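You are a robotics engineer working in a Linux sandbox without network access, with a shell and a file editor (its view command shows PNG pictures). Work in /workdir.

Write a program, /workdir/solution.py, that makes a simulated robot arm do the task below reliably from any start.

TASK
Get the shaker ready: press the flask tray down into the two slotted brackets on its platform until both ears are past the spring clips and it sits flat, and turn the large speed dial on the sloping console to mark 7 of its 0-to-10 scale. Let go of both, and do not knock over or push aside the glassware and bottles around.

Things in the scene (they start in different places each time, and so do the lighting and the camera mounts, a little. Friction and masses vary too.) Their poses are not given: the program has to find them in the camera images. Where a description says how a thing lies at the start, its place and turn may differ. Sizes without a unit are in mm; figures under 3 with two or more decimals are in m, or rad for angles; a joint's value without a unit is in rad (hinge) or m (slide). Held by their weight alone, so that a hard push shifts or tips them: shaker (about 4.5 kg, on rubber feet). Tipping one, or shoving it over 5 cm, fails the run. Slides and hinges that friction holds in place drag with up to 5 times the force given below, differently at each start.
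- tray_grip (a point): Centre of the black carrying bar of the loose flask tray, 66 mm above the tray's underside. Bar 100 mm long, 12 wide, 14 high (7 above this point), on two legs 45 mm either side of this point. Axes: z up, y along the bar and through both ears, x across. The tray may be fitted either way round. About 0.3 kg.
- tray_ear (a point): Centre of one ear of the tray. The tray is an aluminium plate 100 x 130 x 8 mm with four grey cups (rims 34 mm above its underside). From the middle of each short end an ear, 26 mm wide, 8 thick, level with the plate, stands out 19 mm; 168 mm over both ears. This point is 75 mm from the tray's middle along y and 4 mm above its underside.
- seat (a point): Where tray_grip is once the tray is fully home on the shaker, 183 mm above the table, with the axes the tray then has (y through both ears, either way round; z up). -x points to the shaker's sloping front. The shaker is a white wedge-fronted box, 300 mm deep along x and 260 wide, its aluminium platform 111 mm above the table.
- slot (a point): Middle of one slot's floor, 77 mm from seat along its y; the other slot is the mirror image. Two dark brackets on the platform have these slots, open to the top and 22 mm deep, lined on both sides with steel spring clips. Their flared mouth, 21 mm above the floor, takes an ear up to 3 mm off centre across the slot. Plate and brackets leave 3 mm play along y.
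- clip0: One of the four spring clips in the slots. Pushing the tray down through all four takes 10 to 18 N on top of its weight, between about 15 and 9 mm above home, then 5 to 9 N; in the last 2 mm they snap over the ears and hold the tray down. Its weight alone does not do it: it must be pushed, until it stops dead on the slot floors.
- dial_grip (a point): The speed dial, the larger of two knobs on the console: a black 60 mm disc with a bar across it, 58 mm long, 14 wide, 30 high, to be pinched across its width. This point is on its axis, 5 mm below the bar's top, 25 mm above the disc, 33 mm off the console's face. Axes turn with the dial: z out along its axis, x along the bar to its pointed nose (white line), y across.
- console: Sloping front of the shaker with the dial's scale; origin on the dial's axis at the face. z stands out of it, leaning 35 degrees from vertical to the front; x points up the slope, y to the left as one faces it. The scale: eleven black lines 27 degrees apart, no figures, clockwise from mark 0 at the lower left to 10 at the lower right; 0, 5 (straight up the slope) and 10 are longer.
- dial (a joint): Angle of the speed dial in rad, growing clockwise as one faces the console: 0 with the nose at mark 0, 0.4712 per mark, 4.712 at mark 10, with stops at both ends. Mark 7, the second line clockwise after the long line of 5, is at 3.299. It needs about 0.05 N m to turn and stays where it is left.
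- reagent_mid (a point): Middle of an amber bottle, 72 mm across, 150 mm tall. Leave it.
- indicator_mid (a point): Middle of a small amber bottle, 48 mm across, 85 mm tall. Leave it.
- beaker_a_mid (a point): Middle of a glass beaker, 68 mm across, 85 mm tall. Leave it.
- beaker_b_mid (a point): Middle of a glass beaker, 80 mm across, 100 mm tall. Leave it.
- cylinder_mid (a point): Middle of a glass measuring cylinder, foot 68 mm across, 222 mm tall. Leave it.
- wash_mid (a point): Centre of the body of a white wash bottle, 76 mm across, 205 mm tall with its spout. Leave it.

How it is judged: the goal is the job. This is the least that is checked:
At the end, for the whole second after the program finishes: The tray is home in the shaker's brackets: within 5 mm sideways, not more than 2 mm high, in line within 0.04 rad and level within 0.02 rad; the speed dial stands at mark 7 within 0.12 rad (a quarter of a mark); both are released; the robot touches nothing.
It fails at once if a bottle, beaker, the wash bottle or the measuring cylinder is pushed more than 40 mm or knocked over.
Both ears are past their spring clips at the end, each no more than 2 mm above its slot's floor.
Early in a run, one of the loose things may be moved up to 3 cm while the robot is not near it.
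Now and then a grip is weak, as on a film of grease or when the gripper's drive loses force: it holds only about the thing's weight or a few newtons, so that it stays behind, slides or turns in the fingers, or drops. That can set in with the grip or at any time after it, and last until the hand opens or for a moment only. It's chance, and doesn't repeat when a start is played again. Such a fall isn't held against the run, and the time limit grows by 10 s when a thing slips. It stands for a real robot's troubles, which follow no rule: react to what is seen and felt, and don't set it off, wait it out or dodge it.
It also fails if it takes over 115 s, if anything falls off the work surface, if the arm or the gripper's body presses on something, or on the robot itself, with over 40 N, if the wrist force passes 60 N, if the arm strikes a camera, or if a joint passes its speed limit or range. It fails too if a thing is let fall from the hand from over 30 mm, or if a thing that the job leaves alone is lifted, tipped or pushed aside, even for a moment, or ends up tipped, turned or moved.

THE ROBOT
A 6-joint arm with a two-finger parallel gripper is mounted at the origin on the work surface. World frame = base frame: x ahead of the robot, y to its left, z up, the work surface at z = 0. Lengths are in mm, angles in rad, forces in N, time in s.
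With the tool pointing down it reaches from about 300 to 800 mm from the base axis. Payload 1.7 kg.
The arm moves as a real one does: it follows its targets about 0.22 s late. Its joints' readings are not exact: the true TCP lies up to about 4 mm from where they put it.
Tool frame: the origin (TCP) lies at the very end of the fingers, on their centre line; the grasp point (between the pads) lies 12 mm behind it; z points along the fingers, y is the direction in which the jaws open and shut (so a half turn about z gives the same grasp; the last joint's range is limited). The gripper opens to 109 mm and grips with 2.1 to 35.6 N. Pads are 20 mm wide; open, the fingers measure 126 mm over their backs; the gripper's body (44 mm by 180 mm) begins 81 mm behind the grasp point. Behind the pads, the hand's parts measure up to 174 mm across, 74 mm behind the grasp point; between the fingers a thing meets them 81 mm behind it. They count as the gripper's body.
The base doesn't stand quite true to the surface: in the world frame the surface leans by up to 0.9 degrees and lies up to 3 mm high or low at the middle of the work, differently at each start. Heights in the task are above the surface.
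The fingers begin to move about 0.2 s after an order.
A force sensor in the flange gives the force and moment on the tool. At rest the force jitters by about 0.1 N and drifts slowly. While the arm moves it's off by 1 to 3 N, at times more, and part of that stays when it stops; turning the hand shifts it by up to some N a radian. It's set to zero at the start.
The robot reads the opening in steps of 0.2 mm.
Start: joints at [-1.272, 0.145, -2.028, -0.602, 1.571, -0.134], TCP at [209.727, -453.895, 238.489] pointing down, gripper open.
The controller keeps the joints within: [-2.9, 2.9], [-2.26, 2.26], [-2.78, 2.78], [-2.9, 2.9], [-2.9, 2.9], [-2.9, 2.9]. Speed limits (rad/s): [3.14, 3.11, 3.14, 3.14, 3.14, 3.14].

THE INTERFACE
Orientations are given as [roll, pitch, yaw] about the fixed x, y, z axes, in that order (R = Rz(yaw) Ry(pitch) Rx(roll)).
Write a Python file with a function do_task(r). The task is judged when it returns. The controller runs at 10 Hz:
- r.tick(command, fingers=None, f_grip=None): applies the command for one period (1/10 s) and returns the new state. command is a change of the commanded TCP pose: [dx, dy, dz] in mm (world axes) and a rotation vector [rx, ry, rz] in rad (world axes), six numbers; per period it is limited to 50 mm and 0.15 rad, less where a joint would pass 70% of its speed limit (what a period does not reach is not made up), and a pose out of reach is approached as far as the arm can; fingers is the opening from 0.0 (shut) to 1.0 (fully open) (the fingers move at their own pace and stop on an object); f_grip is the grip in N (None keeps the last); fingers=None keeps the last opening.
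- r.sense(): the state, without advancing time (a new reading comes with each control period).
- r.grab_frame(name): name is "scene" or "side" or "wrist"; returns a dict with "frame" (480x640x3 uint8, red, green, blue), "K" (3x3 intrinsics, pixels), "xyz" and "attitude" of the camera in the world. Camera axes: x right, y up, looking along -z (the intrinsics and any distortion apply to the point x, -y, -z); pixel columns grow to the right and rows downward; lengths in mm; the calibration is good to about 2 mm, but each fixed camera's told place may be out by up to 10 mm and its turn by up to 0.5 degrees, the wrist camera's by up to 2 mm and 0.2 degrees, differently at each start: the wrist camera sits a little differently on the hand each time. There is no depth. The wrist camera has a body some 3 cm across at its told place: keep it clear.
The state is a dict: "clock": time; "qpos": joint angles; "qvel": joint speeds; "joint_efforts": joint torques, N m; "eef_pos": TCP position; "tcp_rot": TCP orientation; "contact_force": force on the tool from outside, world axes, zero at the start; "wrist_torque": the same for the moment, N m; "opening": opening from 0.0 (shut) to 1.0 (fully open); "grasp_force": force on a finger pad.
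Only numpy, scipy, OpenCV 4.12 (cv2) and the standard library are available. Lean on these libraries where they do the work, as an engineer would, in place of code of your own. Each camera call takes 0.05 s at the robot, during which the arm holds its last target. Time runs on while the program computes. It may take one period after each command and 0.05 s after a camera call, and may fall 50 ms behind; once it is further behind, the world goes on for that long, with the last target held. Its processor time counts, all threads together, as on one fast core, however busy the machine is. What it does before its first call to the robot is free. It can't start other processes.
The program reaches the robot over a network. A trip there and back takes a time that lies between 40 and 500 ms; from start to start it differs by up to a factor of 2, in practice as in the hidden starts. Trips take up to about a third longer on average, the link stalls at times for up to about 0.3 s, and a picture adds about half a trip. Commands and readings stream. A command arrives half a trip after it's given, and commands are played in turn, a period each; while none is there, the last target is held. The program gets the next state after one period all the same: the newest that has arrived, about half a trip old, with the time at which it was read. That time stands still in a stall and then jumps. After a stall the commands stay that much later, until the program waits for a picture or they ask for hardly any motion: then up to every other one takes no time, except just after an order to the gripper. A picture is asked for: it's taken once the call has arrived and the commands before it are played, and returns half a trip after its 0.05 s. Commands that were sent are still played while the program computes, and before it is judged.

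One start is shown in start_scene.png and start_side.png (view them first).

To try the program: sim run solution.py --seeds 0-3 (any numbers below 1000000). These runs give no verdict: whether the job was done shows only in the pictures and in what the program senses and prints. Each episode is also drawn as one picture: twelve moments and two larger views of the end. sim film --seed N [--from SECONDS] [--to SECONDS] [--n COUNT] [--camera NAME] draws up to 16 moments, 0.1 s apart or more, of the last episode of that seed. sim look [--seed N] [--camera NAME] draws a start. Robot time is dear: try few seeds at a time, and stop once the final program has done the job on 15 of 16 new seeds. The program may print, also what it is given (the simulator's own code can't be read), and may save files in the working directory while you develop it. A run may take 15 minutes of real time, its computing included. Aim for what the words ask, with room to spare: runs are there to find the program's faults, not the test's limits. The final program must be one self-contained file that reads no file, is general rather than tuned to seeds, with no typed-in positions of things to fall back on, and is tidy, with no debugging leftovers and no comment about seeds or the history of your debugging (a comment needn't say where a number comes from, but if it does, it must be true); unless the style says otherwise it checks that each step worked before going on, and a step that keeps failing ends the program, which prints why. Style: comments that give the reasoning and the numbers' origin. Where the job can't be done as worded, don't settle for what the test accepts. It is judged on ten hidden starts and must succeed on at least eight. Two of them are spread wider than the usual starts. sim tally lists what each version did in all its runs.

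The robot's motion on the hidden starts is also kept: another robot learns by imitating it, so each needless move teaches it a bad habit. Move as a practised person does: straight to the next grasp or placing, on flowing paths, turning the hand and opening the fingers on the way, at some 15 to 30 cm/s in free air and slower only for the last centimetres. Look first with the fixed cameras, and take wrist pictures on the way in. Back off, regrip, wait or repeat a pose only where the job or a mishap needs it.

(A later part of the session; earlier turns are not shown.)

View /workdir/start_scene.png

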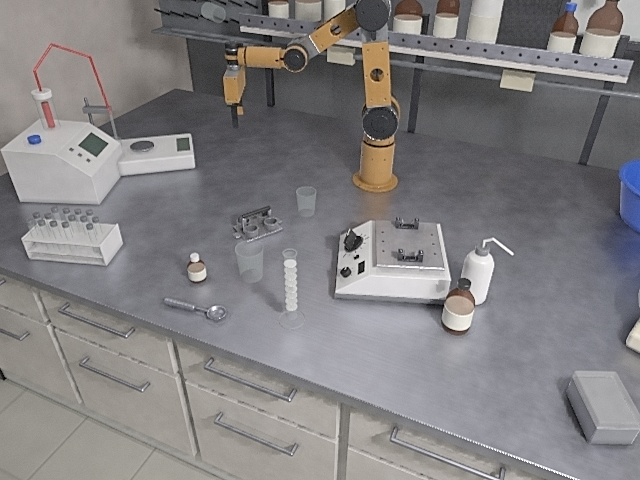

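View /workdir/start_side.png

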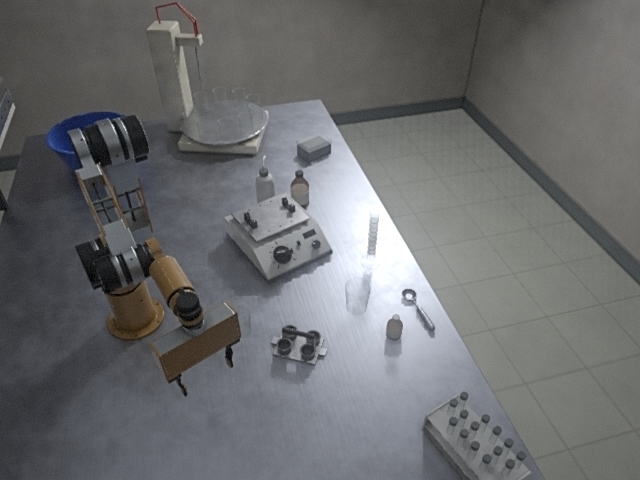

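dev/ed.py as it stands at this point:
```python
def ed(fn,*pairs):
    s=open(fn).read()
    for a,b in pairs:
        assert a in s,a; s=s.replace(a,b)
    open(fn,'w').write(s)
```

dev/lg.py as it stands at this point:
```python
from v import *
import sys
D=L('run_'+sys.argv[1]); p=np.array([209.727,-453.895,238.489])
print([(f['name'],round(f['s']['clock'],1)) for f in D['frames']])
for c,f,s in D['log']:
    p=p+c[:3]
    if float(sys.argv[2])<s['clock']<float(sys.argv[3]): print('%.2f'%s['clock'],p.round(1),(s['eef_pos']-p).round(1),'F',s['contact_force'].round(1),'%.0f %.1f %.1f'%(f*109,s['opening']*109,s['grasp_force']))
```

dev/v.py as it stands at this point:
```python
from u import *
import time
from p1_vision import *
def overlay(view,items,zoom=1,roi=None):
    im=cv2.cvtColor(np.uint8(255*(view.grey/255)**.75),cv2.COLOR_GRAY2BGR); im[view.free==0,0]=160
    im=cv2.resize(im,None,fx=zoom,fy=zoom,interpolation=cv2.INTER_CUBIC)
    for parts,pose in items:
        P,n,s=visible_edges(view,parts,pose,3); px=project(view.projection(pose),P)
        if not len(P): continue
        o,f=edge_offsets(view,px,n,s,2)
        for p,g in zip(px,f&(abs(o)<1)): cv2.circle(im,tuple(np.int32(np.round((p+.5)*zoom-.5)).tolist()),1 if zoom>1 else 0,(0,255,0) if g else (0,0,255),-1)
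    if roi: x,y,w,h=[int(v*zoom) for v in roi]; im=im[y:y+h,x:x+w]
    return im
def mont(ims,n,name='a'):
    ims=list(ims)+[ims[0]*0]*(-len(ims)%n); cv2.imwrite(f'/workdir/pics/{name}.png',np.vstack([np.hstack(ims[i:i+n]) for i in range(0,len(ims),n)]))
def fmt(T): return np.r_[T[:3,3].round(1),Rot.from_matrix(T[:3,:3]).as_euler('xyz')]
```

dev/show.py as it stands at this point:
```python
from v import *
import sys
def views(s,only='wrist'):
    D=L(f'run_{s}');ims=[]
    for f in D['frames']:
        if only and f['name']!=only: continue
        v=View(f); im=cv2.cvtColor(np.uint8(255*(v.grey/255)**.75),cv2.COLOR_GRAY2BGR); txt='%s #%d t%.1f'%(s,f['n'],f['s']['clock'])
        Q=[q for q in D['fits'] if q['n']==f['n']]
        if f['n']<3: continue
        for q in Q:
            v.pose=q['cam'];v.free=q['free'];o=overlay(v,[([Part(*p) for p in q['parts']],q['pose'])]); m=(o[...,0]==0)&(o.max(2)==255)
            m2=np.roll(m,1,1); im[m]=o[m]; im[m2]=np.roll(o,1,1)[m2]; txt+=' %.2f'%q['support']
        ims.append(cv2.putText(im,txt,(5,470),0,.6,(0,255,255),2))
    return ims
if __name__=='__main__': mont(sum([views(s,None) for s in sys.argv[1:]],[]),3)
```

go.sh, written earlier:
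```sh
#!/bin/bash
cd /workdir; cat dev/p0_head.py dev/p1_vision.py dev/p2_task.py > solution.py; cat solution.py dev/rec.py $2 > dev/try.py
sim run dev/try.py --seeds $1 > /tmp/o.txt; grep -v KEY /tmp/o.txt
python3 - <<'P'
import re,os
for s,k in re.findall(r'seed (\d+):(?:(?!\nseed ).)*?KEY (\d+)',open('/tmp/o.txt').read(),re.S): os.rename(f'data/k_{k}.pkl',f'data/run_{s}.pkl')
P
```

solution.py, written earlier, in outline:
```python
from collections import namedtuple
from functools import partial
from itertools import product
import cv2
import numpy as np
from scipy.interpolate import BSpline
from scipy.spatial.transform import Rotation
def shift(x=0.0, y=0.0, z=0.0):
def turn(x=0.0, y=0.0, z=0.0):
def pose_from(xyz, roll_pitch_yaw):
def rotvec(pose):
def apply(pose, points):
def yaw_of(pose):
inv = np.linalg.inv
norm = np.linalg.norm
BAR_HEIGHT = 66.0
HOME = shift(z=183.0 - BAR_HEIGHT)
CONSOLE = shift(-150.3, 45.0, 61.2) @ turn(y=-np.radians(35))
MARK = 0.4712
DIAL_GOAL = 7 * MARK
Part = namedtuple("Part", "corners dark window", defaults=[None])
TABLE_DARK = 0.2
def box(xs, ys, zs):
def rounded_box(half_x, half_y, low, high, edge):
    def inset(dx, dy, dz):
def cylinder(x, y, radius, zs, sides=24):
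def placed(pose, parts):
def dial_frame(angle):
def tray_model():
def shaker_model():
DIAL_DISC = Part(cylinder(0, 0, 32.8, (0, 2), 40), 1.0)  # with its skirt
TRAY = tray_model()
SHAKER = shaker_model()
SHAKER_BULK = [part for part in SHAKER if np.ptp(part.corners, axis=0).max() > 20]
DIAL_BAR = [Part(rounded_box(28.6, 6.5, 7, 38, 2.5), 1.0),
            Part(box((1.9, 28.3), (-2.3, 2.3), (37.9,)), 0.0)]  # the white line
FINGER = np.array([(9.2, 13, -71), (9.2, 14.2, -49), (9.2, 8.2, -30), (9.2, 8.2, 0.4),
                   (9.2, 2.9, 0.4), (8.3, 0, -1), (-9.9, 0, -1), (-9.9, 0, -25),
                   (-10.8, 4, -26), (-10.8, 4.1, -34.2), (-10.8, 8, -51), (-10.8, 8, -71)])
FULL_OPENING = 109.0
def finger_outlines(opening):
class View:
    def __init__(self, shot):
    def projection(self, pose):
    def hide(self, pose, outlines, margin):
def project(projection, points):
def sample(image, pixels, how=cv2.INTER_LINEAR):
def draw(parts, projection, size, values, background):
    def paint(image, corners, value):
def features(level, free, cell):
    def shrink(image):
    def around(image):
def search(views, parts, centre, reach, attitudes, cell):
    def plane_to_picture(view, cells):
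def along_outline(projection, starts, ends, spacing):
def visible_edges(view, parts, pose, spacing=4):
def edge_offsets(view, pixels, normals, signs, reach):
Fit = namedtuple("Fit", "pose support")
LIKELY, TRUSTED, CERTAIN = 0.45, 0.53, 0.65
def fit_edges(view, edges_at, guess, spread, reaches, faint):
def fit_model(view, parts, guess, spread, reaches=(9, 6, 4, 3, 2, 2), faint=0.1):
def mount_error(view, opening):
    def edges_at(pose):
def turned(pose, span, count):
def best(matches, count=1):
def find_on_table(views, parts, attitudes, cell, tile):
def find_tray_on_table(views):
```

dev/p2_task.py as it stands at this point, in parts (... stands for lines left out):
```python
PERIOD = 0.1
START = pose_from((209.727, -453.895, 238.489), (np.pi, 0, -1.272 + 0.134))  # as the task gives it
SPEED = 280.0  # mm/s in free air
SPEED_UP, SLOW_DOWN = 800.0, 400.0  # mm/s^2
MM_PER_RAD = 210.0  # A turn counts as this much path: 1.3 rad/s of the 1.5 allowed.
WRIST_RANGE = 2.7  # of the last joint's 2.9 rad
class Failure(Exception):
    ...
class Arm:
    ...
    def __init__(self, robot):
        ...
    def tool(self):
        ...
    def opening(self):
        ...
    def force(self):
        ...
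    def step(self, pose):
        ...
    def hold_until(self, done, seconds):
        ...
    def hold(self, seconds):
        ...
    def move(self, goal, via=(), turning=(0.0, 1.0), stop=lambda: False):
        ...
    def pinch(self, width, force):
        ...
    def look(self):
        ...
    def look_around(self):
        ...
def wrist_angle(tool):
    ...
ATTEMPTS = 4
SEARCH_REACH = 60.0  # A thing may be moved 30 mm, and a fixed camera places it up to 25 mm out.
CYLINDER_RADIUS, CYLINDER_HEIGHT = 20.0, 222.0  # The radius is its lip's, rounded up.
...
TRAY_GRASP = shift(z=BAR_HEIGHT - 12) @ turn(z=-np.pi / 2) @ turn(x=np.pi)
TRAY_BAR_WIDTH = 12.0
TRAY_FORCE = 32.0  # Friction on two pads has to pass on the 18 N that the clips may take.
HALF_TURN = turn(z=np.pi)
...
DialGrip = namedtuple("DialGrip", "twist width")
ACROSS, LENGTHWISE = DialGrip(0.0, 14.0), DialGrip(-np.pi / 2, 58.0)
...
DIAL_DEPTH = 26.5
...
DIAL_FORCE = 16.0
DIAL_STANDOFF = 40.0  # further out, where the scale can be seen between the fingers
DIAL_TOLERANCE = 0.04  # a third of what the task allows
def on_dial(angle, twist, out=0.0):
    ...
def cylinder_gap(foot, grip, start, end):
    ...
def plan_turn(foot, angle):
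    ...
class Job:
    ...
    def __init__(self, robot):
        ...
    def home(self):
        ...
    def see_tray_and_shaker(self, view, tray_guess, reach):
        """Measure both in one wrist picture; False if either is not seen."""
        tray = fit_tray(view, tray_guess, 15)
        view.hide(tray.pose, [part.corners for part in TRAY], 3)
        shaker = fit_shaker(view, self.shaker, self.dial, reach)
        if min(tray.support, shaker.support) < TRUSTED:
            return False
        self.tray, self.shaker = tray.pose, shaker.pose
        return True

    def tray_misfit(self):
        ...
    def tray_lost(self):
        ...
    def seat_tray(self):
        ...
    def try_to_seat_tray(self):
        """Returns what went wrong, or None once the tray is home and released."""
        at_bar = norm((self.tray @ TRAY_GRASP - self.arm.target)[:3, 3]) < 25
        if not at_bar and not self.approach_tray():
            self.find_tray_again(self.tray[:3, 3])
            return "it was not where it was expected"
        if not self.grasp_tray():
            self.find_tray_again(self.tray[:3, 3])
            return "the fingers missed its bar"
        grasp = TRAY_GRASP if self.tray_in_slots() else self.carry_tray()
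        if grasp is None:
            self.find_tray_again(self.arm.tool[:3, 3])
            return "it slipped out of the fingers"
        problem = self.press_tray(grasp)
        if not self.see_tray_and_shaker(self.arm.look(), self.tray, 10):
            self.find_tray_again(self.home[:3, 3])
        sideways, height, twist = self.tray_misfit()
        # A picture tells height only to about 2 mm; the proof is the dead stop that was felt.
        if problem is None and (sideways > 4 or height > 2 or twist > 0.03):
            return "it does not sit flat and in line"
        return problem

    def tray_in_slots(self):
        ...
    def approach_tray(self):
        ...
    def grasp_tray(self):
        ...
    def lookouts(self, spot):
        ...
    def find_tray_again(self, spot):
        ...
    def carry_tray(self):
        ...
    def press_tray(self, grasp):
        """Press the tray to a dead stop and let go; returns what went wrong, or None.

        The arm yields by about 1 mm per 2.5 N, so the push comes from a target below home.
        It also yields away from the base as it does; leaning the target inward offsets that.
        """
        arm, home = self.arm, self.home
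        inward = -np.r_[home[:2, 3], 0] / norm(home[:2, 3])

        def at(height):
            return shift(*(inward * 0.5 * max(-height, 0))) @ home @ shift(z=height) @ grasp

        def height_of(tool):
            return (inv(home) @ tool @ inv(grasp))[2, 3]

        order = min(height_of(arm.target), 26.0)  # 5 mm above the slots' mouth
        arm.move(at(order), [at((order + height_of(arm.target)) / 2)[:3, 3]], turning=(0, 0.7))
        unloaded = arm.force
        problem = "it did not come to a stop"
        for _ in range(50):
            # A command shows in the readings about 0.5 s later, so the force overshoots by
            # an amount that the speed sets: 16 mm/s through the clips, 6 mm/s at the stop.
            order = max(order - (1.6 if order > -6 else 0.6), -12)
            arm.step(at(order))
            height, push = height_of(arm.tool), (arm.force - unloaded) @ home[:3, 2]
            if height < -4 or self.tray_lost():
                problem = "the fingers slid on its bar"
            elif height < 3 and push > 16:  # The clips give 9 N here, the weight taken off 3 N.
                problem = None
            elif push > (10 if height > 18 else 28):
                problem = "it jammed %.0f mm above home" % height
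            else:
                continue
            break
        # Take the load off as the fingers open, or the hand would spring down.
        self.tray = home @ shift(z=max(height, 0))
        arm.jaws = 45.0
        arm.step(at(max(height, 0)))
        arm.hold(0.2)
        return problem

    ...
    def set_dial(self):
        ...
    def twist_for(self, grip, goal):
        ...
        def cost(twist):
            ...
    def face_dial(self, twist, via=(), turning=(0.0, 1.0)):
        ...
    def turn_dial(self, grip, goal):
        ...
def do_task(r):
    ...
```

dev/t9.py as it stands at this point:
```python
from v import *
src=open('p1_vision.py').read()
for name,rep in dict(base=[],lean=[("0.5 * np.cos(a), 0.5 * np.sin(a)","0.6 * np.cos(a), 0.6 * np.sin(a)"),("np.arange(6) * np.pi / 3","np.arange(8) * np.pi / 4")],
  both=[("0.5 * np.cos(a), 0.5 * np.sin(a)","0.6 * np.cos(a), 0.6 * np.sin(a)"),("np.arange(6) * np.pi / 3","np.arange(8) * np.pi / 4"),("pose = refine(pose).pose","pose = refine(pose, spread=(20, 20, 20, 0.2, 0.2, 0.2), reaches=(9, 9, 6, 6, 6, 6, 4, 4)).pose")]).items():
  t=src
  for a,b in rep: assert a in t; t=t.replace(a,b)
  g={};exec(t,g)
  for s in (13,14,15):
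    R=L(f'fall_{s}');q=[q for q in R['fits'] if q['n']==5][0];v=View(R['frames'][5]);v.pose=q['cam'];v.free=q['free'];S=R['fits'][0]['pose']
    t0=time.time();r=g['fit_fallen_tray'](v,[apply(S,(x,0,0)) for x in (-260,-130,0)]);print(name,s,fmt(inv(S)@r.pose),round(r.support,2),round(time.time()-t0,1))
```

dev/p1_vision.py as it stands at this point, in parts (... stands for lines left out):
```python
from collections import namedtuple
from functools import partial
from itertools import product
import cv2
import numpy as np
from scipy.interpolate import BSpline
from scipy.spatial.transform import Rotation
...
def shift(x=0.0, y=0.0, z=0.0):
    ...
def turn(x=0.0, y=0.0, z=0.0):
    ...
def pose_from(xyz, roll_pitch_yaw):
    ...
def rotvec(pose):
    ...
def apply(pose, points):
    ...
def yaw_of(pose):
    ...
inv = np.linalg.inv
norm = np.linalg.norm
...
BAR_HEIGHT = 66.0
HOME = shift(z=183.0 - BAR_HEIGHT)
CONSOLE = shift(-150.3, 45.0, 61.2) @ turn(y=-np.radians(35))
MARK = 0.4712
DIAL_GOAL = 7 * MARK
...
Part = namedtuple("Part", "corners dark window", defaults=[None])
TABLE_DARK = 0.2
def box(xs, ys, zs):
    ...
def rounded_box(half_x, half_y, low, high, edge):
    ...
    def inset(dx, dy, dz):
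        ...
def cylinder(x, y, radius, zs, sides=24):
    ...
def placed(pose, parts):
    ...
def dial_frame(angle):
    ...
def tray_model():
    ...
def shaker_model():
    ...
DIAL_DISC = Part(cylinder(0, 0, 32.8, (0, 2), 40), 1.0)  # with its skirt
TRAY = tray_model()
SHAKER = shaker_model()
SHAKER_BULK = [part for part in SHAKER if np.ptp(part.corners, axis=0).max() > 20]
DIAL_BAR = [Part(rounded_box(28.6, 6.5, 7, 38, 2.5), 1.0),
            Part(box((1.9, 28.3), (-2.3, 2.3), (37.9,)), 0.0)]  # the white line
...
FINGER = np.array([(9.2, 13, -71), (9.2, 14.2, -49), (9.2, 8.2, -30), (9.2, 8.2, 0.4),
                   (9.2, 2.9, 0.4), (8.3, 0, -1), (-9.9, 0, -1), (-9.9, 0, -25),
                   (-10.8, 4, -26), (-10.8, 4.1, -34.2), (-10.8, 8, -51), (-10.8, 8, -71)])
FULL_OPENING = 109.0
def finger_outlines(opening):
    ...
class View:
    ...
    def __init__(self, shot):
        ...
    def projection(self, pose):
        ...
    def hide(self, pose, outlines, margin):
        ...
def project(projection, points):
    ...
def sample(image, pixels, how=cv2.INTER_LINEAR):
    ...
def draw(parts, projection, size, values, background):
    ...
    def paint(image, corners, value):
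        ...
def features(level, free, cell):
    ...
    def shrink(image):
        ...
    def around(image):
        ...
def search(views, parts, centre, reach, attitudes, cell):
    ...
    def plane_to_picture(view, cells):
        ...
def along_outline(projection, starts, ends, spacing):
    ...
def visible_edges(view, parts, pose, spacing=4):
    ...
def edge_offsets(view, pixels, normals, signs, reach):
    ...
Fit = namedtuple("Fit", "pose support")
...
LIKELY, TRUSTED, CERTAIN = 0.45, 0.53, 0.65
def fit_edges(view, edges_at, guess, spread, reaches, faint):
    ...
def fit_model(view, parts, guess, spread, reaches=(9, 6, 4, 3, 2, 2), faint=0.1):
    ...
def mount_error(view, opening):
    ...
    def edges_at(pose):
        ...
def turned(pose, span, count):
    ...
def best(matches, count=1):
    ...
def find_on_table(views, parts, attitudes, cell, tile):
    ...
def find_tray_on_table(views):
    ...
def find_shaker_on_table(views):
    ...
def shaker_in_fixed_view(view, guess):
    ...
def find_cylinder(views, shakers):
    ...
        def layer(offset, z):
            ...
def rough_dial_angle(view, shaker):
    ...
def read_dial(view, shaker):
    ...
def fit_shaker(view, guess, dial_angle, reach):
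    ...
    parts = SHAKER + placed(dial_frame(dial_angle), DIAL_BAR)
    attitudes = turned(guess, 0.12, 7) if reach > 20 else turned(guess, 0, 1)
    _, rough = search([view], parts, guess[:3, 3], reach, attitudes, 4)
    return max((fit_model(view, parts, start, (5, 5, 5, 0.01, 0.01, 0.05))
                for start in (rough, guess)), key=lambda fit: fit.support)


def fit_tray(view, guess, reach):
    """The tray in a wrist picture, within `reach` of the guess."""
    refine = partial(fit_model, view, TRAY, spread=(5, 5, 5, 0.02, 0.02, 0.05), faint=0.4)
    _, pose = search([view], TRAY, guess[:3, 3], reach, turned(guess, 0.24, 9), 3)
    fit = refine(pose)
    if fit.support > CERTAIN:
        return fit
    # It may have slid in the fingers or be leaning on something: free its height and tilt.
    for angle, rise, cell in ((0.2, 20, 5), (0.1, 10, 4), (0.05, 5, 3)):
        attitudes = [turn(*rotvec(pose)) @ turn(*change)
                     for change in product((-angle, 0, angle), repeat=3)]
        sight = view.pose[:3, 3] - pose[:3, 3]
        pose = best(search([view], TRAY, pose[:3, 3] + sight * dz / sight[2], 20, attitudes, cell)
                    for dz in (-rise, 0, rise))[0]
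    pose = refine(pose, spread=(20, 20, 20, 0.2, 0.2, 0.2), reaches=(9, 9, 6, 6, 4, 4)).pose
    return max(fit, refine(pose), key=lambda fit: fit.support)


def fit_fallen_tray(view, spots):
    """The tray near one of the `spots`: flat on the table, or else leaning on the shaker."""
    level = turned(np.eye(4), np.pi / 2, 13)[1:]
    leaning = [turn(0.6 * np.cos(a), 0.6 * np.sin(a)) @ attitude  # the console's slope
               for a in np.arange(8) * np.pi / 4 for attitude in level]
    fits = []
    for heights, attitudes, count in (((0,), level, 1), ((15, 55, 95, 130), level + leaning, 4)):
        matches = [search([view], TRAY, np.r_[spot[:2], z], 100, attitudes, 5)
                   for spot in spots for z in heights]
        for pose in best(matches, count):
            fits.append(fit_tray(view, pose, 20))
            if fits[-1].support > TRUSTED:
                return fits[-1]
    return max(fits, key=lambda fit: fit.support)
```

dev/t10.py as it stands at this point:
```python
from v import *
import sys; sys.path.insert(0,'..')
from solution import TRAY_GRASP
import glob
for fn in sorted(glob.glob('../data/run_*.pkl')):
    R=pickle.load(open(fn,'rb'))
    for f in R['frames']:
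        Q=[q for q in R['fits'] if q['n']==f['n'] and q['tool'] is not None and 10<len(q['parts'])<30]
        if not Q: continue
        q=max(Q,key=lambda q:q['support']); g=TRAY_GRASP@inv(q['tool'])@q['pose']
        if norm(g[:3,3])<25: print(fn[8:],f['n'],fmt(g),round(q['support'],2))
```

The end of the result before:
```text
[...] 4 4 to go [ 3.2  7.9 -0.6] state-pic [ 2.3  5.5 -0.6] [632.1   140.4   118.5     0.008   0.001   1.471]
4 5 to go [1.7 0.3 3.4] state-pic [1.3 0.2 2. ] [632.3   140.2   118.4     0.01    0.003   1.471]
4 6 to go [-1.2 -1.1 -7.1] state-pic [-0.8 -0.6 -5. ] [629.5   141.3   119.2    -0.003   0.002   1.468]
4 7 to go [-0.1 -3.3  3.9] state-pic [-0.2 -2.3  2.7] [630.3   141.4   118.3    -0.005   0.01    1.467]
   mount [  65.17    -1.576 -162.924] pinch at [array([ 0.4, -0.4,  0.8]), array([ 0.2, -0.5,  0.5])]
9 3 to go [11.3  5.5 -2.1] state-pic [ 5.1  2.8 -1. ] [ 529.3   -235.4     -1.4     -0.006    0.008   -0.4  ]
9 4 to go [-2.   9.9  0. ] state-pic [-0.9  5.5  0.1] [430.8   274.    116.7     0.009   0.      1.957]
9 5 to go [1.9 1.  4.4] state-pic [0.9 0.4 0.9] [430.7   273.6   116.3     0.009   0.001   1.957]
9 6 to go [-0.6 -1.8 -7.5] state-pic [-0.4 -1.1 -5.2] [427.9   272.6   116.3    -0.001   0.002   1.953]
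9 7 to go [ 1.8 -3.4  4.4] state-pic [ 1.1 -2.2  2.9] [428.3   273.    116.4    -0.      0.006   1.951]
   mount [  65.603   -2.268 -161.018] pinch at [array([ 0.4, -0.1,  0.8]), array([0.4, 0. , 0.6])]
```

```bash
cd /workdir/dev; python3 - <<'E'
from ed import ed
s=open('p2_task.py').read()
a=s.index("        for _ in range(50):");b=s.index("        return problem\n\n    # -- the dial")
s=s[:a]+'''        for _ in range(55):
            # A command shows in the readings about 0.5 s later, and a tray that has slid meets
            # its stop early. 12 mm/s, then 7 mm/s, keeps the force's overshoot to some 20 N.
            order = max(order - (1.2 if order > 0 else 0.7), -12)
            arm.step(at(order))
            height, push = height_of(arm.tool), (arm.force - unloaded) @ home[:3, 2]
            if height < -4 or self.tray_lost():
                problem = "the fingers slid on its bar"
                break
            # More than the clips can give at this height (0, 18, 9 N) plus the tray's 3 N.
            if push > (10 if height > 18 else 24 if height > 6 else 16):
                problem = None if height < 3 else "it stopped %.0f mm early" % height
                break
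        # Take the load off before the fingers open, or the hand would spring down.
        self.tray = home @ shift(z=max(height, 0))
        arm.step(at(max(height, 0)))
        arm.jaws = 45.0
        arm.hold(0.3)
'''+s[b:]
open('p2_task.py','w').write(s)
ed('p2_task.py',("grasp = TRAY_GRASP if self.tray_in_slots()","grasp = TRAY_GRASP if self.tray_in_slots()"))
E
jam(){ cat > hook.py <<F
_p=Job.press_tray;_n=[0]
def _pp(self,g):
    _n[0]+=1
    return _p(self,shift($2)@g if _n[0]==1 else g)
Job.press_tray=_pp
F
./go.sh $1 dev/hook.py | grep -v '^1 run\|drawn'; }
jam 20 0,0,-5; jam 21 0,0,-11; ./go.sh 23 | grep -v drawn;  python3 lg.py 23 12 15
```

```text
seed 20: ran (23.12 s, 0.95 s of it while the program computed)
  peaks (forces smoothed over 0.04 s; joint_speed as a share of its limit): {'wrist_N': 26.18, 'joint_speed': 0.4}
  printed:
    Tray home: 2.3 mm sideways, -1.6 mm high, turned 0.002 rad.
    Dial at mark 6.98.
seed 21: ran (31.81 s, 4.48 s of it while the program computed)
  peaks (forces smoothed over 0.04 s; joint_speed as a share of its limit): {'wrist_N': 58.89, 'joint_speed': 0.39}
  printed:
    Tray: it stopped 9 mm early
    Tray home: 1.6 mm sideways, -1.4 mm high, turned 0.000 rad.
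    Dial at mark 6.98.
seed 23: ran (24.2 s, 1.02 s of it while the program computed)
  peaks (forces smoothed over 0.04 s; joint_speed as a share of its limit): {'wrist_N': 24.15, 'joint_speed': 0.4}
  printed:
    Tray home: 0.4 mm sideways, -0.9 mm high, turned 0.004 rad.
    Dial at mark 6.96.
1 run
[('wrist', 0.3), ('side', 0.7), ('scene', 1.1), ('wrist', 4.5), ('wrist', 10.5), ('wrist', 15.4), ('wrist', 17.7), ('wrist', 22.7)]
12.04 [504.8 317.8 185.7] [0.  0.1 6.3] F [-3.4  3.9 -3.2] 0 11.8 32.0
12.12 [504.8 317.8 184.5] [0.  0.1 6.5] F [-3.6  4.1 -3.2] 0 11.8 32.0
12.23 [504.8 317.7 183.3] [-0.   0.1  6.2] F [-4.   3.8 -3. ] 0 11.8 32.0
12.32 [504.8 317.7 182.1] [-0.   0.1  6.3] F [-3.2  3.4 -3.1] 0 11.8 32.0
12.41 [504.8 317.7 180.9] [-0.   0.1  6.4] F [-2.8  3.9 -3.2] 0 11.8 32.0
12.53 [504.8 317.7 179.7] [ 0.1 -0.1  6.1] F [-3.2  3.2 -2.5] 0 11.8 32.0
12.62 [504.8 317.7 178.5] [ 0.2 -0.   6.5] F [-2.5  3.3 -1.5] 0 11.8 32.0
12.74 [504.8 317.7 177.3] [0.5 0.2 6.8] F [-4.   2.9  1.3] 0 11.8 32.0
12.78 [504.8 317.7 176.1] [0.6 0.2 7.7] F [-4.1  2.6  1.9] 0 11.8 32.0
12.78 [504.8 317.7 174.9] [0.6 0.2 8.9] F [-4.1  2.6  1.9] 0 11.8 32.0
13.03 [504.8 317.7 173.7] [0.4 0.1 6.9] F [-3.8  2.9  2.3] 0 11.8 32.0
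13.12 [504.8 317.6 172.5] [ 0.1 -0.   6.4] F [-2.5  4.1 -0.6] 0 11.8 32.0
13.23 [504.7 317.5 171.3] [-0.1 -0.   5.8] F [-2.7  3.6 -0. ] 0 11.8 32.0
13.33 [504.4 317.3 170.6] [0.3 0.2 5.8] F [-3.7  3.5  0.1] 0 11.8 32.0
13.43 [504.1 317.1 169.9] [0.6 0.4 5.6] F [-4.1  2.9 -0.7] 0 11.8 32.0
13.52 [503.8 316.9 169.2] [0.9 0.6 5.4] F [-3.8  2.8 -0.5] 0 11.8 32.0
13.60 [503.5 316.8 168.5] [1.3 0.8 5.1] F [-3.2  3.4 -1.1] 0 11.8 32.0
13.70 [503.2 316.6 167.8] [1.2 0.8 4.3] F [-2.7  4.  -5. ] 0 11.8 32.0
13.83 [502.9 316.4 167.1] [1.5 1.  3.7] F [-1.5  4.1 -6.1] 0 11.8 32.0
13.94 [502.6 316.2 166.4] [1.5 1.1 3.7] F [-2.8  3.2 -1.7] 0 11.8 32.0
14.02 [502.3 316.  165.7] [1.8 1.3 4.4] F [-3.1  2.9 -0.2] 0 11.8 32.0
14.13 [502.  315.8 165. ] [2.2 1.5 5. ] F [-4.7  3.3  3.3] 0 11.8 32.0
14.22 [501.7 315.6 164.3] [2.5 1.8 5.7] F [-5.9  3.1  6.4] 0 11.8 32.0
14.31 [501.4 315.4 163.6] [2.8 2.  6.4] F [-7.1  3.   8.8] 0 11.8 32.0
14.43 [501.1 315.2 162.9] [3.2 2.2 7.1] F [-7.9  3.1 11.9] 0 11.8 32.0
14.54 [500.8 315.  162.2] [3.6 2.5 7.8] F [-8.8  2.9 14.6] 0 11.8 32.0
14.63 [504.8 317.6 171.7] [-0.3 -0.1 -1.8] F [-9.2  2.8 16.7] 0 11.8 32.0
14.71 [504.8 317.6 171.7] [-0.3 -0.1 -1.8] F [-9.1  2.6 17.5] 45 11.8 32.0
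14.82 [504.8 317.6 171.7] [-0.2 -0.  -1.8] F [-10.3   2.2  21.1] 45 11.8 32.0
14.94 [504.8 317.6 171.7] [-0.1 -0.  -1.8] F [-9.8  1.8 22.4] 45 11.8 32.0
```

```bash
cd /workdir/dev; python3 lg.py 21 10 12.6; python3 - <<'E'
from v import *
R=L('run_21')
for q in R['fits']:
    if q['n'] in (5,6): print(q['n'],len(q['parts']),fmt(q['guess']),fmt(q['pose']),round(q['support'],2))
E
cp ../data/run_21.pkl ../data/slid_21.pkl; python3 show.py 21
```

View /workdir/pics/a.png

```text
[('wrist', 0.2), ('side', 0.5), ('scene', 0.8), ('wrist', 4.1), ('wrist', 8.7), ('wrist', 12.8), ('wrist', 15.3), ('wrist', 19.5), ('wrist', 22.9), ('wrist', 25.4), ('wrist', 30.4)]
10.11 [590.4 180.  178.3] [1.7 0.4 7.1] F [-1.  -0.3 -0.5] 0 11.8 32.0
10.19 [590.4 180.  177.1] [1.7 0.2 7.6] F [-0.3 -1.5  0.4] 0 11.8 32.0
10.29 [590.4 180.  175.9] [1.5 0.1 8. ] F [ 0.4 -0.7  0.6] 0 11.8 32.0
10.38 [590.4 180.  174.7] [1.3 0.1 8.5] F [-0.2 -0.5  2. ] 0 11.8 32.0
10.50 [590.4 180.  173.5] [1.  0.1 8. ] F [ 0.5 -1.5 -0.3] 0 11.8 32.0
10.57 [590.4 180.  172.3] [ 0.3 -0.   7.4] F [0.6 0.3 1.8] 0 11.8 32.0
10.69 [590.3 179.9 171.1] [-0.3 -0.1  6.2] F [ 0.   0.9 -0.6] 0 11.8 32.0
10.79 [590.3 179.9 169.9] [-0.3 -0.1  6.2] F [-0.6  0.8  0.2] 0 11.8 32.0
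10.86 [590.3 179.9 168.7] [-0.2 -0.1  6.8] F [-1.   0.7 -0.2] 0 11.8 32.0
11.01 [590.3 179.9 167.5] [-0.1  0.   6.5] F [-1.4  0.5 -0.3] 0 11.8 32.0
11.11 [590.3 179.9 166.3] [-0.6 -0.   5.9] F [-2.   0.  -1.2] 0 11.8 32.0
11.21 [590.3 179.9 165.1] [-0.1  0.1  6.5] F [-2.8  0.4  0.7] 0 11.8 32.0
11.31 [590.3 179.9 163.9] [0.4 0.2 7.3] F [-2.3  0.3  1.9] 0 11.8 32.0
11.41 [590.3 179.9 162.7] [0.4 0.1 7.2] F [-4.1 -1.   6.6] 0 11.8 32.0
11.51 [590.2 179.9 161.5] [1.2 0.3 8.4] F [-3.7 -1.8  7.7] 0 11.8 32.0
11.61 [590.  179.8 160.3] [2.1 0.5 9.6] F [-4.5 -1.8 11.2] 0 11.8 32.0
11.70 [589.7 179.7 159.6] [ 3.1  0.7 10.2] F [-5.2 -3.1 14. ] 0 11.8 32.0
11.80 [589.4 179.6 158.9] [ 4.1  0.9 10.9] F [-5.9 -4.  17.8] 0 11.8 32.0
11.90 [589.  179.5 158.2] [ 4.8  1.1 11.5] F [-17.3  -5.   28.2] 0 11.8 32.0
11.97 [590.3 179.9 169.8] [ 3.6  0.7 -0.1] F [-22.4  -5.4  33.6] 0 11.8 32.0
12.10 [590.3 179.9 169.8] [ 3.8  0.8 -0.1] F [-29.9  -6.2  42. ] 45 11.8 32.0
12.18 [590.3 179.9 169.8] [ 3.9  0.8 -0.2] F [-32.4  -6.4  44.9] 45 11.8 32.0
12.31 [590.3 179.9 169.8] [ 4.   0.8 -0.2] F [-34.   -6.4  48.3] 45 11.8 32.0
5 17 [592.9   182.7   126.2     0.008   0.01    1.355] [592.1   182.1   127.      0.031   0.013   1.378] 0.34
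5 17 [588.9   179.7    96.2     0.009   0.01    1.405] [589.1   180.3   111.      0.05    0.019   1.406] 0.31
5 17 [589.1   180.3   111.      0.05    0.019   1.406] [590.3   181.4   117.5     0.044   0.007   1.417] 0.41
5 36 [588.6   178.7     0.2     0.009   0.009   1.475] [588.5   178.1    -0.1     0.012   0.012   1.475] 0.81
5 36 [588.6   178.7     0.2     0.009   0.009   1.475] [588.5   178.1    -0.1     0.012   0.012   1.475] 0.81
6 17 [650.6   216.7     0.      0.      0.     -0.202] [650.3   217.2    -2.2     0.014   0.004  -0.192] 0.3
6 17 [654.3   223.9     5.      0.353  -0.033  -0.258] [653.2   219.8    15.4     0.341  -0.02   -0.246] 0.26
6 17 [653.2   219.8    15.4     0.341  -0.02   -0.246] [653.4   219.2    16.2     0.345  -0.02   -0.251] 0.27
6 17 [591.6   188.7    95.      0.      0.      1.451] [590.5   181.5   114.3     0.015  -0.007   1.477] 0.6
6 17 [589.8   190.2   110.      0.044  -0.151   1.5  ] [590.5   185.    127.2     0.044  -0.139   1.481] 0.48
6 17 [590.5   185.    127.2     0.044  -0.139   1.481] [590.5   185.    126.8     0.041  -0.138   1.482] 0.51
```

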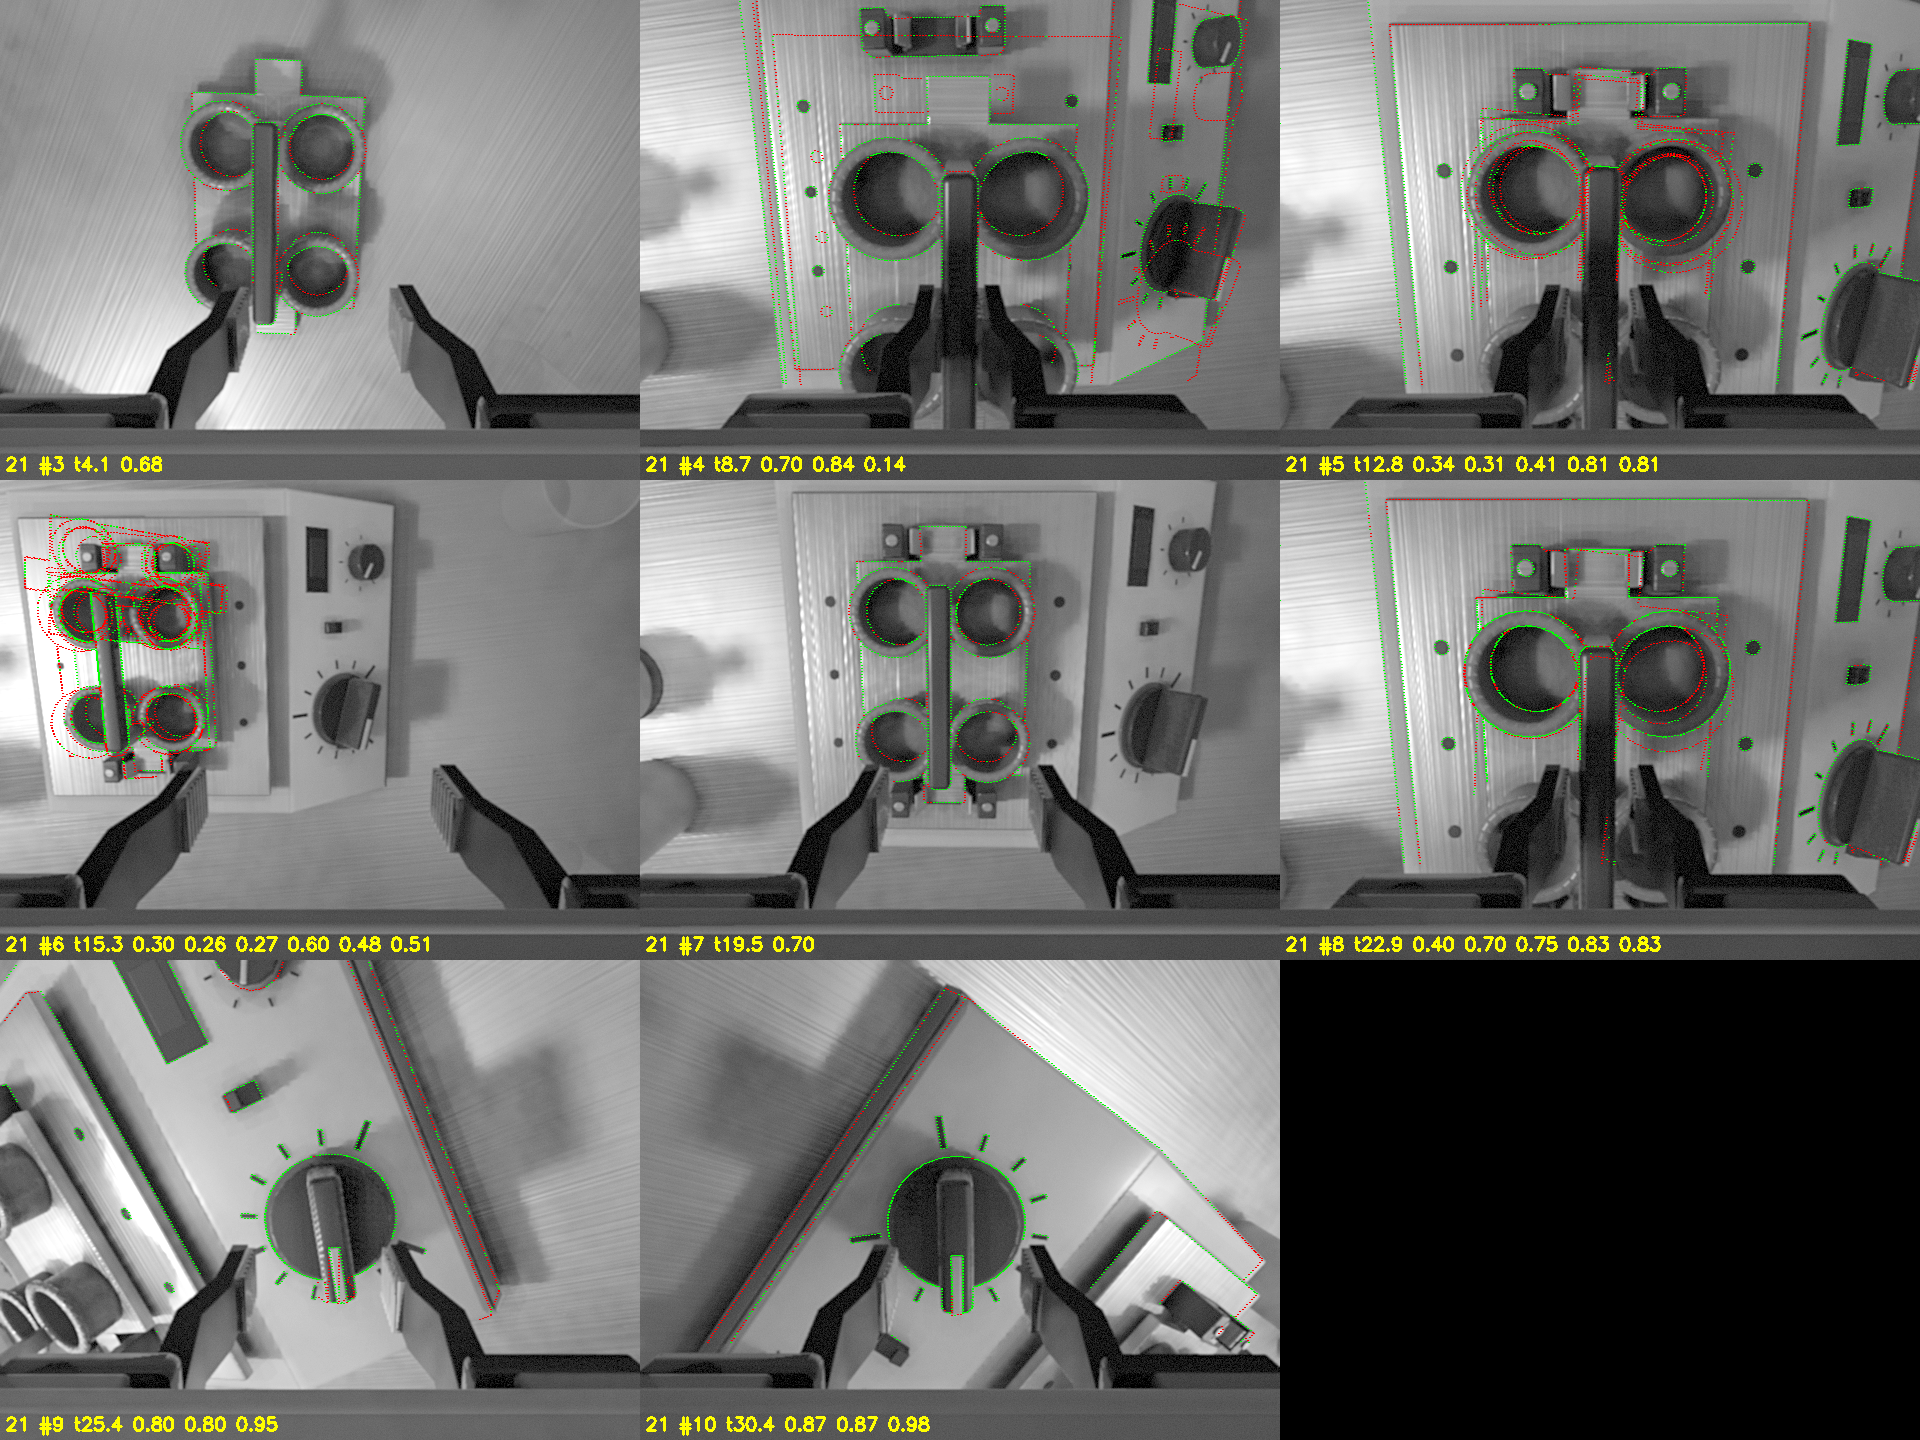

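```bash
cd /workdir/dev; python3 - <<'E'
from ed import ed
ed('p1_vision.py',("def fit_fallen_tray",'''def fit_tray_between_fingers(view, guess):
    """The tray where it is thought to be, but for having slid up or down."""
    for slide in (0, -7, 7, -14):
        fit = refine_tray(view, refine_tray(view, guess @ shift(z=slide)).pose)
        if fit.support > CERTAIN:
            return fit
    return max(refine_tray(view, guess), fit_tray(view, guess, 15), key=lambda fit: fit.support)


def fit_fallen_tray'''),
('''def fit_tray(view, guess, reach):''','''def refine_tray(view, guess):
    return fit_model(view, TRAY, guess, (8, 8, 8, 0.04, 0.04, 0.08), faint=0.4)


def fit_tray(view, guess, reach):'''),
("    refine = partial(fit_model, view, TRAY, spread=(5, 5, 5, 0.02, 0.02, 0.05), faint=0.4)\n",""),
("    fit = refine(pose)\n","    fit = refine_tray(view, pose)\n"),
("""    pose = refine(pose, spread=(20, 20, 20, 0.2, 0.2, 0.2), reaches=(9, 9, 6, 6, 4, 4)).pose
    return max(fit, refine(pose), key""","""    return max(fit, refine_tray(view, refine_tray(view, pose).pose), key"""))
ed('p2_task.py',("fit_tray(view, tray_guess, 15)","fit_tray_between_fingers(view, tray_guess)"),
("""        problem = "it did not come to a stop"
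        for _ in range(55):""","""        problem, push = "it did not come to a stop", 0.0
        for _ in range(80):"""),
("""its stop early. 12 mm/s, then 7 mm/s, keeps the force's overshoot to some 20 N.
            order = max(order - (1.2 if order > 0 else 0.7), -12)""","""its stop early. So go slowly, and creep once loaded, or the force overshoots.
            order = max(order - (0.3 if push > 9 else 1.2 if order > 0 else 0.8), -12)"""))
E
cat > t12.py <<'E'
from v import *
import sys,glob; sys.path.insert(0,'..')
from solution import TRAY_GRASP
from multiprocessing import Pool
def ev(fn):
    rng=np.random.default_rng(0);R=pickle.load(open(fn,'rb'));out=[]
    for f in R['frames']:
      for kind in 'TS':
        Q=[q for q in R['fits'] if q['n']==f['n'] and q['tool'] is not None and (10<len(q['parts'])<30 if kind=='T' else len(q['parts'])>30)]
        if not Q: continue
        q=max(Q,key=lambda q:q['support']); P=q['pose']
        if q['support']<.6: continue
        v=View(f);v.pose=q['cam'];v.free=q['free'];U=lambda a,b=None:rng.uniform(-a,a if b is None else b)
        for k in range(4):
            if kind=='S':
                if f['n']!=4: break
                n='shaker';g=shift(P[0,3]+U(40),P[1,3]+U(40))@turn(z=yaw_of(P)+U(.1)); r=fit_shaker(v,g,1.0,60); e=inv(P@HOME)@r.pose@HOME
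            elif norm((TRAY_GRASP@inv(q['tool'])@P)[:3,3])<25: n='hand';r=fit_tray_between_fingers(v,P@shift(U(1),U(3),U(5,14))@turn(U(.05)));e=inv(P)@r.pose
            elif f['n']==3: n='table';r=fit_tray(v,shift(P[0,3]+U(40),P[1,3]+U(40))@turn(z=yaw_of(P)+U(.2)),60);e=inv(P)@r.pose
            else: break
            out.append((n,fn[8:],f['n'],norm(e[:3,3]),norm(rotvec(e)),r.support))
    return out
with Pool(4) as p: O=sum(p.map(ev,glob.glob('../data/run_*.pkl')),[])
for n in ('table','hand','shaker'):
    A=np.array([o[3:] for o in O if o[0]==n]);print(n,len(A),'median',np.median(A,0),'max',A.max(0),'min support',A[:,2].min())
for o in O:
    if o[3]>1.2 or o[4]>.025 or o[5]<.6: print(o[:3],np.round(o[3:],3))
E
python3 t12.py
jam(){ cat > hook.py <<F
_p=Job.press_tray;_n=[0]
def _pp(self,g):
    _n[0]+=1
    return _p(self,shift($2)@g if _n[0]==1 else g)
Job.press_tray=_pp
F
./go.sh $1 dev/hook.py | grep -v '^1 run\|drawn'; }
jam 21 0,0,-11
```

```text
table 96 median [0.063 0.001 0.759] max [0.329 0.004 0.824] min support 0.6340508806262232
hand 212 median [0.083 0.001 0.769] max [0.825 0.02  0.84 ] min support 0.6133004926108374
shaker 68 median [0.047 0.001 0.848] max [0.886 0.003 0.934] min support 0.7700372786579683
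seed 21: ran (24.2 s, 1.12 s of it while the program computed)
  peaks (forces smoothed over 0.04 s; joint_speed as a share of its limit): {'wrist_N': 49.6, 'joint_speed': 0.39}
  printed:
    Tray: it stopped 9 mm early
    Tray home: 2.5 mm sideways, -1.3 mm high, turned 0.001 rad.
    Dial at mark 6.98.
```

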